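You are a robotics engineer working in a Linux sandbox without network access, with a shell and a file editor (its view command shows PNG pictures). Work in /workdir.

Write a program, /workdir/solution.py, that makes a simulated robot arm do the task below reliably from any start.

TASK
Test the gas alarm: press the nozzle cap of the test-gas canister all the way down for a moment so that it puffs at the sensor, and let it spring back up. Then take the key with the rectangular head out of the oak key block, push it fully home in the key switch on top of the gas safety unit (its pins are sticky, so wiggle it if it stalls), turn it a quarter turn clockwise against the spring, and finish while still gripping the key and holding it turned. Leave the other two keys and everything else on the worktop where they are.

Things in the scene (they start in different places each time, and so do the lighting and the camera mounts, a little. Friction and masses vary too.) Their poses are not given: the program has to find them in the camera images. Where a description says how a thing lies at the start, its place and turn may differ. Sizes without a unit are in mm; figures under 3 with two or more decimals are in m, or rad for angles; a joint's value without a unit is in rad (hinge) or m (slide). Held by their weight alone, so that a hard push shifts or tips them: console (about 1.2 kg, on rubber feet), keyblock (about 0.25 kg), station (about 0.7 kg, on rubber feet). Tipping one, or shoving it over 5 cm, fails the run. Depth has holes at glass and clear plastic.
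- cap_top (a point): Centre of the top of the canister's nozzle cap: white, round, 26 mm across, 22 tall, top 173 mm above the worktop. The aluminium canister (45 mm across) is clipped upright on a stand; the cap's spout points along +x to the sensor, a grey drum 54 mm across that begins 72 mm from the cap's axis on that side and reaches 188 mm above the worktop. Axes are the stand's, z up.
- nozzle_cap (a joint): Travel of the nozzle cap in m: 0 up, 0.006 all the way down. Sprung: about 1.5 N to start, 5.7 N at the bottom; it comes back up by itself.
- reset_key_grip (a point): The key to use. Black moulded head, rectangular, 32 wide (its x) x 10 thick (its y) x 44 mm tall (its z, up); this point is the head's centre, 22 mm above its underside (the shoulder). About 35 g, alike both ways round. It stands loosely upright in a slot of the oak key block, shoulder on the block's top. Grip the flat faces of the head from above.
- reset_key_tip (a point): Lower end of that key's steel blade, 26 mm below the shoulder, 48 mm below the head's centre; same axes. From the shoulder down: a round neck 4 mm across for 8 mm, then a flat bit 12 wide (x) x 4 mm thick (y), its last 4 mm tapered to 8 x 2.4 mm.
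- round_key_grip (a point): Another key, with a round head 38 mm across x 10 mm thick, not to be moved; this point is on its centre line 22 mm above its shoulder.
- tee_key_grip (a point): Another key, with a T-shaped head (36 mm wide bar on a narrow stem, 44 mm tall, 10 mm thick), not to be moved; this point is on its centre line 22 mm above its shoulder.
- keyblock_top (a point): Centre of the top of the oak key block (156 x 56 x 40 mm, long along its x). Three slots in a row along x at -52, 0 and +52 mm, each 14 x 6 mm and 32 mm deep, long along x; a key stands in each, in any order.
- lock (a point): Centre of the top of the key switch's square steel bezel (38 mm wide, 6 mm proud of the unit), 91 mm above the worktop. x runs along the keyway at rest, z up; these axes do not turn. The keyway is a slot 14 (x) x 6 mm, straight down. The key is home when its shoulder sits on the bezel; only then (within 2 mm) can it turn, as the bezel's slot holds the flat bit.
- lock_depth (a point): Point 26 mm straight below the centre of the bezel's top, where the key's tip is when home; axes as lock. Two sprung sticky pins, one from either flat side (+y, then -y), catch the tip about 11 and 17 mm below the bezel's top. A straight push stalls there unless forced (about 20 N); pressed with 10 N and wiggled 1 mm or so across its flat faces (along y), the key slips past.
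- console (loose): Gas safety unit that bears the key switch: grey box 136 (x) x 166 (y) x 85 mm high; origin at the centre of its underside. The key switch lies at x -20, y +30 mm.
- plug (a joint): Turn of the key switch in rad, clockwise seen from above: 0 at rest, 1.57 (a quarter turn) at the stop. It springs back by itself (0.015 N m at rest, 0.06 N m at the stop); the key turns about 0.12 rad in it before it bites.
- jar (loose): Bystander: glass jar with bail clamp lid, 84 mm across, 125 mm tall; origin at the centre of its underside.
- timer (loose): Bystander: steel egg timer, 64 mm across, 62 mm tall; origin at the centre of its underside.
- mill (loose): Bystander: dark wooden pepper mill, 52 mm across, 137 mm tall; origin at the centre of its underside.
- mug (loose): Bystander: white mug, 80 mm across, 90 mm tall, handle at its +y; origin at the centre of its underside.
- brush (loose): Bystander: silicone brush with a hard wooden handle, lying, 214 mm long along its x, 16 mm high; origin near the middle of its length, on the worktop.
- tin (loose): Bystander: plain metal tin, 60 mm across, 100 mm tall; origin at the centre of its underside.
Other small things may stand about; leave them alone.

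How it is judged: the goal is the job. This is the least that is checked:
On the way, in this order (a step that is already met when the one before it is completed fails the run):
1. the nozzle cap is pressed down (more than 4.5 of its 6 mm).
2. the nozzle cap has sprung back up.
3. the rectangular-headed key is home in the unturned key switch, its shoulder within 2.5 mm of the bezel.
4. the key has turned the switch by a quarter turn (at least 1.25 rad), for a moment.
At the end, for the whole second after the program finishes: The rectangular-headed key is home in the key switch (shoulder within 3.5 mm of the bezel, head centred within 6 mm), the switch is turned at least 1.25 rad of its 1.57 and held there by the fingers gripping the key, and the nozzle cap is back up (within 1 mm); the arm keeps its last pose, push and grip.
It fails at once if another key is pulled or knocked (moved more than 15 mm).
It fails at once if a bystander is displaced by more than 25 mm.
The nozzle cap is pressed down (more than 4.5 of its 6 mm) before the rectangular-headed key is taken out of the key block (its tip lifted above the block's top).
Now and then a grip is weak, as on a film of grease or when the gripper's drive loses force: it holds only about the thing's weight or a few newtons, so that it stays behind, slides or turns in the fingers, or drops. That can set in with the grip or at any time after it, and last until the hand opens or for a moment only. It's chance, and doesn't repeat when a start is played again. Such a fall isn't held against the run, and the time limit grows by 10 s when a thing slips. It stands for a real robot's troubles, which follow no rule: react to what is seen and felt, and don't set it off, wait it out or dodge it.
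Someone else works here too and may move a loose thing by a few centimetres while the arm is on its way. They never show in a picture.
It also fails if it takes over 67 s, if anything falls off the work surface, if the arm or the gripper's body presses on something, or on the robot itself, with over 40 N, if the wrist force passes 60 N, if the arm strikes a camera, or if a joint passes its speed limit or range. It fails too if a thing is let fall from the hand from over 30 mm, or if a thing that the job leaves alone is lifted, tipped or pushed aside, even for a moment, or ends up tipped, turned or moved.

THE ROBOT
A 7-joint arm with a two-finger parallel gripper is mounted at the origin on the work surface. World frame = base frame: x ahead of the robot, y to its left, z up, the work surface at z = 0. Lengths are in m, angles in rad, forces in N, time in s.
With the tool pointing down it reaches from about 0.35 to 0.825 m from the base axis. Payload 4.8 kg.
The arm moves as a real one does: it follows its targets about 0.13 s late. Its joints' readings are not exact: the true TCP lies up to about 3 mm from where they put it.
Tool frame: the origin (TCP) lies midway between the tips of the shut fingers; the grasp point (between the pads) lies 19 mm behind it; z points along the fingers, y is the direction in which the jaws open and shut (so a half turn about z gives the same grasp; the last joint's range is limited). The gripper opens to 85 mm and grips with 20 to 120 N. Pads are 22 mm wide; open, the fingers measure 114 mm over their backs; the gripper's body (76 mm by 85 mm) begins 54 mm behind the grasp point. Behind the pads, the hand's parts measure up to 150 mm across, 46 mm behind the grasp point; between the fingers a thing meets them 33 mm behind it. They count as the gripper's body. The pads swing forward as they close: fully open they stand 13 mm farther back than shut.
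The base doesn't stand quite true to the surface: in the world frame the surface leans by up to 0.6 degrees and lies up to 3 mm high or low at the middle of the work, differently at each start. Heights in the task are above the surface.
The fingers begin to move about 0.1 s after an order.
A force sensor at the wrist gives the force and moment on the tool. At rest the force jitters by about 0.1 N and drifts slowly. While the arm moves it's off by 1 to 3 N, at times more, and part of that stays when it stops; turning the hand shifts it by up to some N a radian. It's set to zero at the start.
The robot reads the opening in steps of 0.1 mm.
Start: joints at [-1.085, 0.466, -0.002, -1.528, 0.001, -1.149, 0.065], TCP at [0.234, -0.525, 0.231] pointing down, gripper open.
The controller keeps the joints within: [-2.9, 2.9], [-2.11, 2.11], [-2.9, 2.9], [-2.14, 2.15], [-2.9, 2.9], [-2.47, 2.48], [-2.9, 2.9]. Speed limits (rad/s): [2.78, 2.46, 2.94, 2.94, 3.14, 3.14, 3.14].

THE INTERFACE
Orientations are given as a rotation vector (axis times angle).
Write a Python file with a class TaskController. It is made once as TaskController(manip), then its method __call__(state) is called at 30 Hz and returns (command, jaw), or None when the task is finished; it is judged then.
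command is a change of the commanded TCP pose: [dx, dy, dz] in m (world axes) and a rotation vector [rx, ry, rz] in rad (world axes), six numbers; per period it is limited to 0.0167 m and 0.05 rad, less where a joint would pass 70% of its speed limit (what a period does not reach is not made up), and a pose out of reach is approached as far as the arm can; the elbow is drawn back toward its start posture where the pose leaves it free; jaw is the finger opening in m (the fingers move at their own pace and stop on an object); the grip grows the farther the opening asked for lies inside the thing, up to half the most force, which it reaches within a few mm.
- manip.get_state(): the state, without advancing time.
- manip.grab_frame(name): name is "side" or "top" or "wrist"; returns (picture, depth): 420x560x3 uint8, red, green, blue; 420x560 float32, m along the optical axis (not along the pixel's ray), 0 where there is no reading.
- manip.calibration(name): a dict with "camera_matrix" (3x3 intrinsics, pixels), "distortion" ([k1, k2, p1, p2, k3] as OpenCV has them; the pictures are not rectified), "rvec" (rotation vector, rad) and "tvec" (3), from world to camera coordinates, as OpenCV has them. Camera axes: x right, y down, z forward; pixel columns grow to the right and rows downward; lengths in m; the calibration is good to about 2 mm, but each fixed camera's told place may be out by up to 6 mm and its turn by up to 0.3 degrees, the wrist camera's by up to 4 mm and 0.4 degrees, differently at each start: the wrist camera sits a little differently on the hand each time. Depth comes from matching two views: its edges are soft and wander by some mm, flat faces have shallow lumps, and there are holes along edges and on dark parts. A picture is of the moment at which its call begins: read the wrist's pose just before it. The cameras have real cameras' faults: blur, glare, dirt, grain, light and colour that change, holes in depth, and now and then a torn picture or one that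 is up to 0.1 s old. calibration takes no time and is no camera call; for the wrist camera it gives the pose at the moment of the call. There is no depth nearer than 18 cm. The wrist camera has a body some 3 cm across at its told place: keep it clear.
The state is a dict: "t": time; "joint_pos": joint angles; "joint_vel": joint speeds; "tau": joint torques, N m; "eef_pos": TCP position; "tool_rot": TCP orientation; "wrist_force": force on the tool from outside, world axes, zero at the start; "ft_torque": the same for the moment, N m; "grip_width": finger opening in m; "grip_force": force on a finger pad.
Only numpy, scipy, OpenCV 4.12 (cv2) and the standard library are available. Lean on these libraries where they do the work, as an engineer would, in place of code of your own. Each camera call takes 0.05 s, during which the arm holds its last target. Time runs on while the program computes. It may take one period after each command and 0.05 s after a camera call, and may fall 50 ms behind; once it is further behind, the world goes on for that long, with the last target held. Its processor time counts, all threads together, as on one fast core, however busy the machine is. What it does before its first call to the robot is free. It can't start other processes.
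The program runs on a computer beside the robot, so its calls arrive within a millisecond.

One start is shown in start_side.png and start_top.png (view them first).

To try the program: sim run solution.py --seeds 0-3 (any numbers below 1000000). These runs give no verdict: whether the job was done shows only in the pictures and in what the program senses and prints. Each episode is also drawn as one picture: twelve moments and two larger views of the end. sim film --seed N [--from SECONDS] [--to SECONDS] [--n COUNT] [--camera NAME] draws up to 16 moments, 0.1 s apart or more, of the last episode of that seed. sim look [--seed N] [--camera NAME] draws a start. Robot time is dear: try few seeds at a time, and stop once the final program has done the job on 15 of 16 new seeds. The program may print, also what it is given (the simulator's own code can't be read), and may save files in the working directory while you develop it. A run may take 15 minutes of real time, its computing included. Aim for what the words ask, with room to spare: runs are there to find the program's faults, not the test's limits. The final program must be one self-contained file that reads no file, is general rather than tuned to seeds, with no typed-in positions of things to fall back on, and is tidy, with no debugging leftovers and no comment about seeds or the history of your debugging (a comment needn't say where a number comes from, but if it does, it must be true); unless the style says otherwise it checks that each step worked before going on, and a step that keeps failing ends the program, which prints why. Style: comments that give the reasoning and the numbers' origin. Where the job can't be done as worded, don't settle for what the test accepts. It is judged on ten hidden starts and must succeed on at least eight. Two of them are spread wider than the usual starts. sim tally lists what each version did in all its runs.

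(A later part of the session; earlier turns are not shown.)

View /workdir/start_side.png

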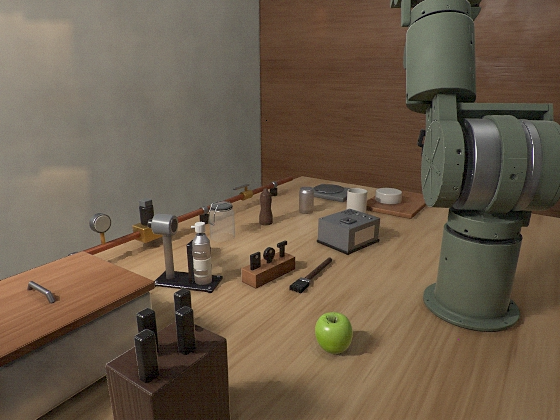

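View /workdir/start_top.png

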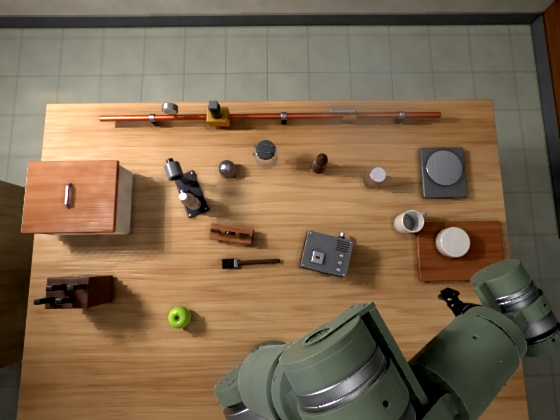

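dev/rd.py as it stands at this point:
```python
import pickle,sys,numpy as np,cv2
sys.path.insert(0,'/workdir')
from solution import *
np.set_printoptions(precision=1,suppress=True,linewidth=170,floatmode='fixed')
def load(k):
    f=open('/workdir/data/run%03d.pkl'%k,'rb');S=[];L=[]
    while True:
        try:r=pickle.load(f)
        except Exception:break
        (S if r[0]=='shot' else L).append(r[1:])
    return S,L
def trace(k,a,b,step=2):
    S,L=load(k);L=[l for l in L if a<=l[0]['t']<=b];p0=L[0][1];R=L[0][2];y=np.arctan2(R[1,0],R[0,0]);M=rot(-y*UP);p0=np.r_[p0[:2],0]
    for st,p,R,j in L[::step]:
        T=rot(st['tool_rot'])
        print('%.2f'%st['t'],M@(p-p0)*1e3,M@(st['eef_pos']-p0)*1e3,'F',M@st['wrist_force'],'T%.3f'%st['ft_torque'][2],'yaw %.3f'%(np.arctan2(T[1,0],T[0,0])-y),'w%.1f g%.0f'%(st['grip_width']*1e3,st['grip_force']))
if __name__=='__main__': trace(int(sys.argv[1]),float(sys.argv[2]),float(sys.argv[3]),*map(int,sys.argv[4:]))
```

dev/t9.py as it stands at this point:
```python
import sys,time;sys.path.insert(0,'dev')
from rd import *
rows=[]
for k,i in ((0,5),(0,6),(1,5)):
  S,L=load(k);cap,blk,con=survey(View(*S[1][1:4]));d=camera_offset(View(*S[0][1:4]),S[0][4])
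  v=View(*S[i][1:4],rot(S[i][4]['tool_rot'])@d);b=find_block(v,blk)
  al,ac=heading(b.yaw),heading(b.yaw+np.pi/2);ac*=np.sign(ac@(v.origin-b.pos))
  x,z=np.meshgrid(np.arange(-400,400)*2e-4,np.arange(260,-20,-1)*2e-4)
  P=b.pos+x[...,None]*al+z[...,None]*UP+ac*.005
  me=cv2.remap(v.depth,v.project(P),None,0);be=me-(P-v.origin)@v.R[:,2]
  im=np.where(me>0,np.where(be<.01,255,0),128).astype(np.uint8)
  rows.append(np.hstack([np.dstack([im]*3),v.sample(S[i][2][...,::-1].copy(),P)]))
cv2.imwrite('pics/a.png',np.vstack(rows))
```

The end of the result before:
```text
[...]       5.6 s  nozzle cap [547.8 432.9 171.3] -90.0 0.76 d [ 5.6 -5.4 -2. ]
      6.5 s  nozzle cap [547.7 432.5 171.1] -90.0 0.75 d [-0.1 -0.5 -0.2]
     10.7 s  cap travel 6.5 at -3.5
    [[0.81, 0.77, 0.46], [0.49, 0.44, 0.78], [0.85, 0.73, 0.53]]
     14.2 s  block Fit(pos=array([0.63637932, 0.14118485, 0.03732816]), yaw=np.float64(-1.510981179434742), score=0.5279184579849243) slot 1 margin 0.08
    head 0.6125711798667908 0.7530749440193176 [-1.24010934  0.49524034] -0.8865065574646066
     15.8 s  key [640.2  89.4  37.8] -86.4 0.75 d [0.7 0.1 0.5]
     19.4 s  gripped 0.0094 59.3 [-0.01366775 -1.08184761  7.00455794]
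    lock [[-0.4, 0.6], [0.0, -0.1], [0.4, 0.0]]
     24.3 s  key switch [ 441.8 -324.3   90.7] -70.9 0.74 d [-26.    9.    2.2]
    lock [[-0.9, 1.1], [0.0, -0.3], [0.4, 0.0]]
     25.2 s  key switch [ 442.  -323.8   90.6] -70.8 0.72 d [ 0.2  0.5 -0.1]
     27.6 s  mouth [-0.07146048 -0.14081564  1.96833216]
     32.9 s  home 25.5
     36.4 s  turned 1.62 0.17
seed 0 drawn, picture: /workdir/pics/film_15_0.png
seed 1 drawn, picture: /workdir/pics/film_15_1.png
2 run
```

```bash
cd /workdir; python3 dev/rd.py 2 17.3 19 3; echo; python3 dev/rd.py 3 19.3 21 3;echo; python3 dev/rd.py 2 31 39 4; echo;  python3 dev/rd.py 3 32.5 39 4; sed -i 's/((0,5),(0,6),(1,5))/((2,4),(3,5),(1,5))/' dev/t9.py; python3 dev/t9.py
```

View /workdir/pics/film_15_0.png

View /workdir/pics/a.png

```text
17.30 [ 0.0  0.0 48.6] [ 0.1  0.6 49.2] F [-1.8  0.2 -0.2] T0.023 yaw -0.000 w9.4 g58
17.40 [ 0.0  0.0 48.6] [ 0.0  0.6 49.2] F [-1.9  0.2 -0.5] T0.026 yaw -0.000 w9.4 g58
17.55 [ 0.9 -1.9 52.9] [ 0.0  0.7 49.2] F [-1.8  0.1 -0.7] T0.022 yaw -0.000 w9.4 g58
17.65 [ 0.9 -1.9 54.8] [-0.0  0.7 49.3] F [-1.8  0.2 -0.7] T0.022 yaw -0.000 w9.4 g58
17.75 [ 0.8 -1.6 56.8] [-0.0  0.5 49.8] F [-1.9  1.0 -0.7] T0.011 yaw -0.000 w9.4 g58
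17.85 [ 0.6 -1.2 58.7] [-0.1  0.8 52.2] F [-1.4  0.5 -0.8] T0.016 yaw -0.000 w9.4 g58
17.95 [ 0.4 -0.9 61.0] [-0.4  1.5 55.5] F [-0.9  0.3  0.0] T0.012 yaw -0.000 w9.4 g58
18.05 [ 0.3 -0.7 63.5] [-0.3  1.7 59.0] F [-1.9  1.0 -0.2] T0.018 yaw -0.000 w9.4 g58
18.15 [ 0.2 -0.5 66.1] [ 0.3  0.5 62.5] F [-1.9  1.1 -0.6] T0.024 yaw -0.000 w9.4 g58
18.25 [ 0.2 -0.4 68.8] [ 0.6 -0.0 65.3] F [-2.3  1.6 -0.8] T0.024 yaw -0.000 w9.4 g58
18.35 [ 0.1 -0.3 71.6] [ 0.6  0.1 67.8] F [-1.9  0.5 -0.2] T0.018 yaw 0.000 w9.4 g58
18.45 [ 0.1 -0.2 74.5] [ 0.5  0.3 70.4] F [-1.8  1.0 -0.3] T0.012 yaw 0.000 w9.4 g58
18.55 [ 0.1 -0.2 77.4] [ 0.6  0.3 73.4] F [-1.7  1.1  0.0] T0.020 yaw 0.000 w9.4 g58
18.70 [ 0.1 -0.1 79.5] [ 0.8  0.1 77.9] F [-1.9  0.5 -0.4] T0.026 yaw -0.001 w9.4 g58
18.80 [ 0.1 -0.1 85.1] [ 1.0 -0.1 79.9] F [-1.2  0.7 -0.3] T0.026 yaw -0.001 w9.4 g58
18.90 [ 0.1 -0.1 95.2] [ 0.6  1.1 82.2] F [-1.6  0.4 -0.8] T0.022 yaw -0.002 w9.4 g58
19.00 [  0.1  -0.1 108.8] [ 0.4  2.3 88.2] F [-2.6  1.0 -1.3] T0.033 yaw -0.003 w9.4 g58

19.31 [ 0.0  0.0 44.2] [-1.1  0.1 44.8] F [2.2 0.4 7.3] T0.008 yaw -0.002 w9.4 g59
19.41 [ 0.0  0.0 44.2] [-1.1  0.1 44.8] F [2.3 0.5 7.2] T0.031 yaw -0.002 w9.4 g59
19.56 [ 0.2 -2.1 49.5] [-0.9  0.1 44.8] F [-1.1  0.6  9.3] T0.015 yaw -0.002 w9.4 g59
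19.66 [ 0.2 -2.1 51.4] [-0.9  0.1 44.8] F [-1.2  0.6  8.8] T0.011 yaw -0.002 w9.4 g59
19.76 [ 0.2 -1.8 53.2] [-0.8 -0.2 45.4] F [ 0.9  0.3 -0.5] T0.014 yaw -0.002 w9.4 g58
19.86 [ 0.1 -1.3 54.9] [-0.5 -1.2 47.9] F [ 1.1  0.3 -0.8] T0.020 yaw -0.002 w9.4 g58
19.96 [ 0.1 -1.0 57.0] [-0.0 -0.4 51.5] F [ 0.9  0.5 -0.4] T0.010 yaw -0.001 w9.4 g58
20.06 [ 0.1 -0.7 59.4] [ 0.1  0.2 55.0] F [ 1.0  1.3 -0.2] T0.023 yaw -0.001 w9.4 g58
20.16 [ 0.1 -0.5 62.0] [ 0.1  1.0 57.8] F [ 1.6  0.2 -0.0] T0.003 yaw -0.001 w9.4 g58
20.26 [ 0.0 -0.4 64.6] [ 0.1  2.2 59.9] F [ 1.6 -0.3 -0.6] T-0.005 yaw -0.000 w9.4 g58
20.36 [ 0.0 -0.3 67.4] [ 0.1  2.7 62.1] F [ 1.3  0.8 -0.6] T0.018 yaw -0.000 w9.4 g58
20.46 [ 0.0 -0.2 70.2] [ 0.3  1.6 65.3] F [ 0.5 -0.1 -1.3] T0.025 yaw -0.000 w9.4 g58
20.56 [ 0.0 -0.2 73.1] [ 0.6  0.5 68.8] F [ 1.1  0.5 -0.4] T0.014 yaw 0.000 w9.4 g58
20.71 [ 0.0 -0.2 75.1] [ 0.8  0.1 73.5] F [ 1.3  0.3 -0.1] T0.012 yaw 0.000 w9.4 g58
20.81 [ 0.0 -0.2 80.6] [ 0.9 -0.2 75.6] F [ 1.1  0.6 -0.4] T0.014 yaw 0.000 w9.4 g58
20.91 [ 0.0 -0.2 90.5] [ 0.8  0.7 77.9] F [ 0.7  1.1 -1.2] T0.013 yaw 0.001 w9.4 g58

31.00 [ 0.0  0.0 98.0] [-0.2  0.1 99.1] F [-1.7  3.3  0.6] T0.024 yaw -0.000 w9.4 g59
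31.13 [ 0.0  0.0 97.6] [-0.2  0.1 98.8] F [-1.8  3.4  0.5] T0.030 yaw 0.000 w9.4 g59
31.27 [ 0.0  0.0 98.5] [-0.2  0.1 98.5] F [-0.5  4.2  9.3] T0.029 yaw 0.000 w9.4 g60
31.45 [ 0.0  0.0 98.5] [-0.2  0.1 98.4] F [-0.0  4.5 14.5] T0.032 yaw 0.000 w9.4 g61
31.58 [ 0.0  0.0 98.5] [-0.2  0.1 98.4] F [-0.0  4.6 14.4] T0.026 yaw 0.000 w9.4 g61
31.72 [ 0.0  0.0 98.7] [-0.2  0.1 98.4] F [ 0.0  4.5 14.5] T0.025 yaw 0.000 w9.4 g61
31.85 [-0.0  0.0 99.0] [-0.1  0.1 98.4] F [-5.5  4.9 16.1] T0.057 yaw -0.002 w9.4 g61
31.98 [-0.0  0.1 99.4] [ 0.3  0.1 98.4] F [-4.4  3.4 19.8] T0.077 yaw -0.019 w9.4 g62
32.12 [-0.0  0.0 99.5] [ 0.1  0.8 98.5] F [-1.2 -7.2  4.3] T0.032 yaw -0.054 w9.4 g59
32.25 [ 0.1 -0.3 99.7] [ 0.2  1.7 98.4] F [ -0.8 -14.6  16.1] T0.031 yaw -0.099 w9.4 g61
32.38 [ 0.2 -0.5 99.9] [ 0.1  1.4 98.4] F [-0.7 -6.5 17.5] T0.045 yaw -0.159 w9.4 g62
32.52 [  0.2  -0.5 100.5] [-0.1  1.1 98.4] F [ 0.5 -2.5 21.0] T0.080 yaw -0.234 w9.4 g62
32.65 [  0.2  -0.5 100.7] [-0.0  1.3 98.5] F [-1.2 -4.2  8.7] T0.060 yaw -0.321 w9.4 g60
32.78 [  0.2  -0.5 100.7] [-0.1  1.5 98.5] F [-1.0 -3.9  9.4] T0.058 yaw -0.413 w9.4 g60
32.92 [  0.2  -0.5 100.8] [-0.1  1.6 98.5] F [-0.1 -3.4 10.2] T0.068 yaw -0.507 w9.4 g60
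33.05 [  0.2  -0.5 100.9] [-0.0  1.6 98.5] F [ 0.3 -3.1  9.6] T0.061 yaw -0.600 w9.4 g60
33.18 [  0.2  -0.6 100.9] [-0.0  1.7 98.5] F [ 1.1 -3.9  9.6] T0.058 yaw -0.693 w9.4 g60
33.32 [  0.2  -0.6 100.9] [-0.0  1.7 98.5] F [ 0.8 -3.2  8.7] T0.081 yaw -0.787 w9.4 g60
33.45 [  0.2  -0.6 101.0] [ 0.0  1.8 98.5] F [ 1.8 -1.9  9.6] T0.091 yaw -0.880 w9.4 g60
33.58 [  0.2  -0.6 101.1] [ 0.1  1.9 98.5] F [ 1.7 -2.2  9.4] T0.087 yaw -0.974 w9.4 g60
33.72 [  0.2  -0.6 101.1] [ 0.1  2.0 98.5] F [ 2.6 -1.6  8.8] T0.092 yaw -1.067 w9.4 g60
33.85 [  0.2  -0.6 101.2] [ 0.2  2.1 98.5] F [ 2.6 -3.0  9.7] T0.097 yaw -1.161 w9.4 g60
33.98 [  0.2  -0.6 101.3] [ 0.3  2.1 98.5] F [ 3.6 -1.6  9.6] T0.111 yaw -1.254 w9.4 g60
34.12 [  0.3  -0.6 101.3] [ 0.4  2.2 98.5] F [ 4.5 -1.6  8.8] T0.093 yaw -1.347 w9.4 g60
34.25 [  0.3  -0.6 101.4] [ 0.5  2.2 98.5] F [ 5.3 -1.2 12.0] T0.102 yaw -1.431 w9.4 g61
34.38 [  0.4  -0.6 101.6] [ 0.6  2.2 98.5] F [ 5.2 -0.7 11.9] T0.102 yaw -1.494 w9.4 g61
34.52 [  0.5  -0.5 101.7] [ 0.6  2.2 98.5] F [ 6.6 -1.3 10.6] T0.102 yaw -1.540 w9.4 g60
34.65 [  0.7  -0.5 101.8] [ 0.6  2.2 98.5] F [ 7.0 -1.0 10.9] T0.118 yaw -1.574 w9.4 g60
34.78 [  0.7  -0.5 102.3] [ 1.2  1.9 98.3] F [-4.3  4.5 31.3] T0.114 yaw -1.599 w9.4 g63
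34.92 [  0.7  -0.4 103.3] [ 1.2  1.4 98.4] F [-2.8  8.2 20.8] T0.097 yaw -1.616 w9.4 g62
35.05 [  0.7  -0.4 103.1] [ 1.8  0.2 98.9] F [-1.7  3.3 -4.7] T0.088 yaw -1.632 w9.4 g58
35.18 [  0.7  -0.4 102.8] [  1.7  -0.2 100.5] F [ 0.6  4.3 -4.1] T0.085 yaw -1.645 w9.4 g58
35.32 [  0.7  -0.4 102.6] [  1.3  -1.8 102.7] F [-0.7 -0.0 -9.0] T0.073 yaw -1.660 w9.4 g57
35.45 [  0.7  -0.4 102.3] [  1.1  -1.1 103.3] F [-0.8 -0.1 -9.5] T0.090 yaw -1.676 w9.4 g57
35.58 [  0.7  -0.4 102.0] [  1.1  -0.1 103.0] F [-0.0 -0.8 -9.1] T0.091 yaw -1.692 w9.4 g57
35.72 [  0.7  -0.4 101.8] [  1.2   0.5 102.6] F [ 0.7 -0.1 -8.9] T0.081 yaw -1.708 w9.4 g57
35.85 [  0.7  -0.4 101.5] [  1.2   1.0 102.3] F [ 0.4  0.2 -9.0] T0.082 yaw -1.724 w9.4 g57
35.98 [  0.7  -0.4 101.2] [  1.1   0.6 102.1] F [ 1.9  1.1 -7.4] T0.076 yaw -1.740 w9.4 g58
36.12 [  0.7  -0.4 101.0] [  0.9   0.1 101.9] F [ 1.9  1.3 -7.4] T0.089 yaw -1.756 w9.4 g58
36.25 [  0.7  -0.4 100.7] [  0.8  -0.1 101.7] F [ 2.3  1.1 -7.6] T0.086 yaw -1.772 w9.4 g58
36.38 [  0.7  -0.4 100.4] [  0.7  -0.3 101.4] F [ 2.2  1.0 -7.6] T0.105 yaw -1.788 w9.4 g58
36.52 [  0.7  -0.4 100.2] [  0.7  -0.4 101.1] F [ 2.4 -0.1 -7.4] T0.130 yaw -1.799 w9.4 g58
36.65 [ 0.7 -0.4 99.9] [  0.7  -0.4 100.8] F [ 2.4  0.2 -7.2] T0.123 yaw -1.801 w9.4 g58
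36.78 [ 0.7 -0.4 99.6] [  0.7  -0.4 100.7] F [ 3.1  0.9 -4.1] T0.122 yaw -1.802 w9.4 g58
36.92 [ 0.7 -0.3 99.4] [  0.7  -0.4 100.6] F [4.0 1.4 1.0] T0.123 yaw -1.802 w9.4 g59
37.05 [ 0.8 -0.3 99.2] [  0.7  -0.5 100.5] F [4.1 2.1 5.3] T0.112 yaw -1.802 w9.4 g60
37.18 [ 0.9 -0.3 99.1] [  0.7  -0.5 100.2] F [3.7 1.8 5.8] T0.119 yaw -1.802 w9.4 g60
37.32 [ 0.9 -0.3 99.0] [  0.7  -0.5 100.1] F [3.3 1.6 5.2] T0.120 yaw -1.802 w9.4 g60
37.45 [ 1.0 -0.3 98.9] [  0.7  -0.5 100.0] F [3.1 1.6 5.5] T0.127 yaw -1.802 w9.4 g60
37.58 [ 1.0 -0.2 98.8] [ 0.7 -0.5 99.9] F [3.0 1.6 5.9] T0.109 yaw -1.802 w9.4 g60
37.72 [ 1.0 -0.2 98.7] [ 0.7 -0.5 99.8] F [2.7 1.4 5.3] T0.123 yaw -1.802 w9.4 g60
37.85 [ 1.1 -0.2 98.6] [ 0.8 -0.5 99.7] F [2.6 1.5 5.9] T0.120 yaw -1.802 w9.4 g60
37.98 [ 1.1 -0.2 98.5] [ 0.8 -0.5 99.6] F [2.6 1.3 5.6] T0.113 yaw -1.802 w9.4 g60
38.12 [ 1.1 -0.2 98.4] [ 0.8 -0.5 99.5] F [2.4 1.5 5.2] T0.111 yaw -1.802 w9.4 g60
38.25 [ 1.1 -0.2 98.3] [ 0.8 -0.5 99.4] F [2.3 1.4 5.1] T0.115 yaw -1.802 w9.4 g60
38.38 [ 1.1 -0.2 98.2] [ 0.8 -0.5 99.3] F [2.3 1.1 5.5] T0.106 yaw -1.802 w9.4 g60

32.52 [ 0.0  0.0 97.6] [-0.4 -0.0 98.7] F [ 2.1 -1.1  0.6] T0.006 yaw 0.001 w9.4 g59
32.66 [ 0.0  0.0 97.2] [-0.7  0.0 98.6] F [ 1.8 -1.5  0.4] T0.007 yaw 0.000 w9.4 g59
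32.79 [ 0.0  0.0 96.8] [-0.7 -0.0 98.2] F [1.0 0.0 1.1] T0.017 yaw -0.000 w9.4 g59
32.98 [ 0.0  0.0 98.1] [-0.7 -0.0 98.0] F [ 2.6 -1.5 12.0] T0.008 yaw -0.001 w9.4 g60
33.11 [ 0.0  0.0 98.1] [-0.7 -0.0 98.0] F [ 2.5 -1.6 12.0] T0.014 yaw -0.001 w9.4 g60
33.24 [ 0.0  0.0 98.1] [-0.7 -0.0 98.0] F [ 2.5 -1.5 12.0] T0.010 yaw -0.001 w9.4 g60
33.38 [ 0.0  0.0 98.3] [-0.8  0.0 98.0] F [ 2.9 -2.5 11.0] T-0.010 yaw -0.001 w9.4 g60
33.51 [-0.0 -0.1 98.3] [-0.7  0.4 98.1] F [-0.7 -6.9  5.3] T0.009 yaw -0.011 w9.4 g59
33.64 [-0.0 -0.1 98.0] [-0.2  1.0 98.2] F [-0.2 -4.8  1.3] T0.019 yaw -0.036 w9.4 g59
33.77 [-0.1 -0.4 98.4] [ 0.8  1.6 97.9] F [ -6.0 -13.9  31.8] T0.049 yaw -0.075 w9.4 g63
33.91 [-0.2 -0.7 99.0] [ 1.0  1.5 98.0] F [-5.2 -8.4 14.9] T0.032 yaw -0.128 w9.4 g61
34.04 [-0.3 -0.8 99.4] [ 0.8  1.4 98.0] F [ 0.3 -5.0 18.6] T0.075 yaw -0.195 w9.4 g62
34.17 [-0.3 -1.0 99.6] [ 0.9  1.4 98.0] F [-1.9 -6.1 11.1] T0.048 yaw -0.276 w9.4 g61
34.31 [-0.4 -1.1 99.7] [ 1.0  1.5 98.0] F [-1.9 -5.7 10.3] T0.056 yaw -0.367 w9.4 g60
34.44 [-0.4 -1.2 99.8] [ 1.0  1.5 98.0] F [-1.5 -6.2  9.7] T0.058 yaw -0.460 w9.4 g60
34.58 [-0.4 -1.3 99.9] [ 1.1  1.6 98.0] F [-1.7 -5.4  9.6] T0.067 yaw -0.554 w9.4 g60
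34.71 [ -0.5  -1.4 100.0] [ 1.1  1.6 98.1] F [-1.9 -4.7  7.9] T0.069 yaw -0.647 w9.4 g60
34.84 [ -0.5  -1.4 100.0] [ 1.1  1.6 98.1] F [-1.5 -4.4  7.9] T0.072 yaw -0.740 w9.4 g60
34.98 [ -0.5  -1.5 100.0] [ 1.1  1.7 98.1] F [-1.1 -4.6  8.7] T0.079 yaw -0.834 w9.4 g60
35.11 [ -0.5  -1.5 100.0] [ 1.2  1.7 98.1] F [-0.6 -4.7  9.2] T0.072 yaw -0.927 w9.4 g60
35.24 [ -0.5  -1.6 100.1] [ 1.2  1.8 98.1] F [-0.1 -3.6  8.2] T0.072 yaw -1.021 w9.4 g60
35.38 [ -0.6  -1.6 100.1] [ 1.3  1.9 98.1] F [ 1.1 -4.6  8.9] T0.093 yaw -1.114 w9.4 g60
35.51 [ -0.6  -1.6 100.2] [ 1.4  1.9 98.1] F [-0.4 -3.8  9.2] T0.089 yaw -1.208 w9.4 g60
35.64 [ -0.6  -1.6 100.2] [ 1.4  2.0 98.1] F [ 0.8 -3.9  8.7] T0.095 yaw -1.301 w9.4 g60
35.77 [ -0.6  -1.6 100.3] [ 1.5  2.1 98.1] F [ 2.1 -3.9  9.7] T0.089 yaw -1.392 w9.4 g60
35.91 [ -0.6  -1.6 100.4] [ 1.5  2.2 98.1] F [ 3.0 -3.1 12.9] T0.096 yaw -1.465 w9.4 g61
36.04 [ -0.6  -1.6 100.6] [ 1.6  2.2 98.1] F [ 2.7 -3.1 10.3] T0.106 yaw -1.519 w9.4 g60
36.17 [ -0.6  -1.6 100.7] [ 1.6  2.2 98.1] F [ 3.3 -2.9 10.7] T0.105 yaw -1.559 w9.4 g60
36.31 [ -0.6  -1.6 100.9] [ 1.8  1.9 98.0] F [ 0.2  3.9 18.5] T0.114 yaw -1.588 w9.4 g62
36.44 [ -0.5  -1.6 102.2] [ 1.7  1.3 97.8] F [ 7.1  7.8 46.0] T0.179 yaw -1.607 w9.4 g66
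36.58 [ -0.5  -1.4 102.5] [ 1.6  0.4 98.2] F [ 1.3  2.9 -2.3] T0.066 yaw -1.619 w9.4 g58
36.71 [ -0.5  -1.4 102.3] [ 0.9 -1.5 99.0] F [ 3.2  1.9 -2.8] T0.071 yaw -1.620 w9.4 g58
36.84 [ -0.5  -1.4 102.0] [  0.0  -2.5 100.8] F [  0.2  -0.8 -10.0] T0.053 yaw -1.618 w9.4 g57
36.98 [ -0.5  -1.4 101.7] [ -0.0  -1.9 102.2] F [ 0.4 -0.8 -9.6] T0.065 yaw -1.618 w9.4 g57
37.11 [ -0.5  -1.4 101.5] [  0.1  -1.3 102.6] F [ 0.4 -1.1 -9.9] T0.054 yaw -1.619 w9.4 g57
37.24 [ -0.5  -1.4 101.2] [  0.7  -0.9 102.1] F [ 0.1 -1.1 -9.9] T0.065 yaw -1.618 w9.4 g57
37.38 [ -0.5  -1.4 100.9] [  0.8  -0.8 101.6] F [ 2.8 -0.5 -8.3] T0.073 yaw -1.618 w9.4 g57
37.51 [ -0.5  -1.4 100.7] [  0.4  -1.0 101.4] F [ 2.3 -0.5 -8.0] T0.077 yaw -1.618 w9.4 g57
37.64 [ -0.5  -1.4 100.4] [ -0.0  -1.3 101.4] F [ 2.3 -0.5 -8.2] T0.069 yaw -1.618 w9.4 g57
37.77 [ -0.5  -1.4 100.1] [ -0.2  -1.4 101.2] F [ 2.4 -0.5 -8.3] T0.065 yaw -1.618 w9.4 g57
37.91 [-0.5 -1.4 99.9] [ -0.3  -1.5 100.8] F [ 2.5 -0.6 -8.0] T0.076 yaw -1.618 w9.4 g57
38.04 [-0.5 -1.4 99.6] [ -0.3  -1.5 100.5] F [ 2.5 -0.5 -8.1] T0.076 yaw -1.618 w9.4 g57
38.17 [-0.5 -1.4 99.3] [ -0.4  -1.5 100.3] F [ 2.6 -0.5 -6.2] T0.065 yaw -1.618 w9.4 g58
38.31 [-0.5 -1.4 99.1] [ -0.4  -1.5 100.2] F [ 3.5 -0.4 -2.4] T0.071 yaw -1.618 w9.4 g58
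38.44 [-0.5 -1.4 98.9] [ -0.5  -1.5 100.1] F [ 4.6 -0.1  1.1] T0.081 yaw -1.618 w9.4 g59
```

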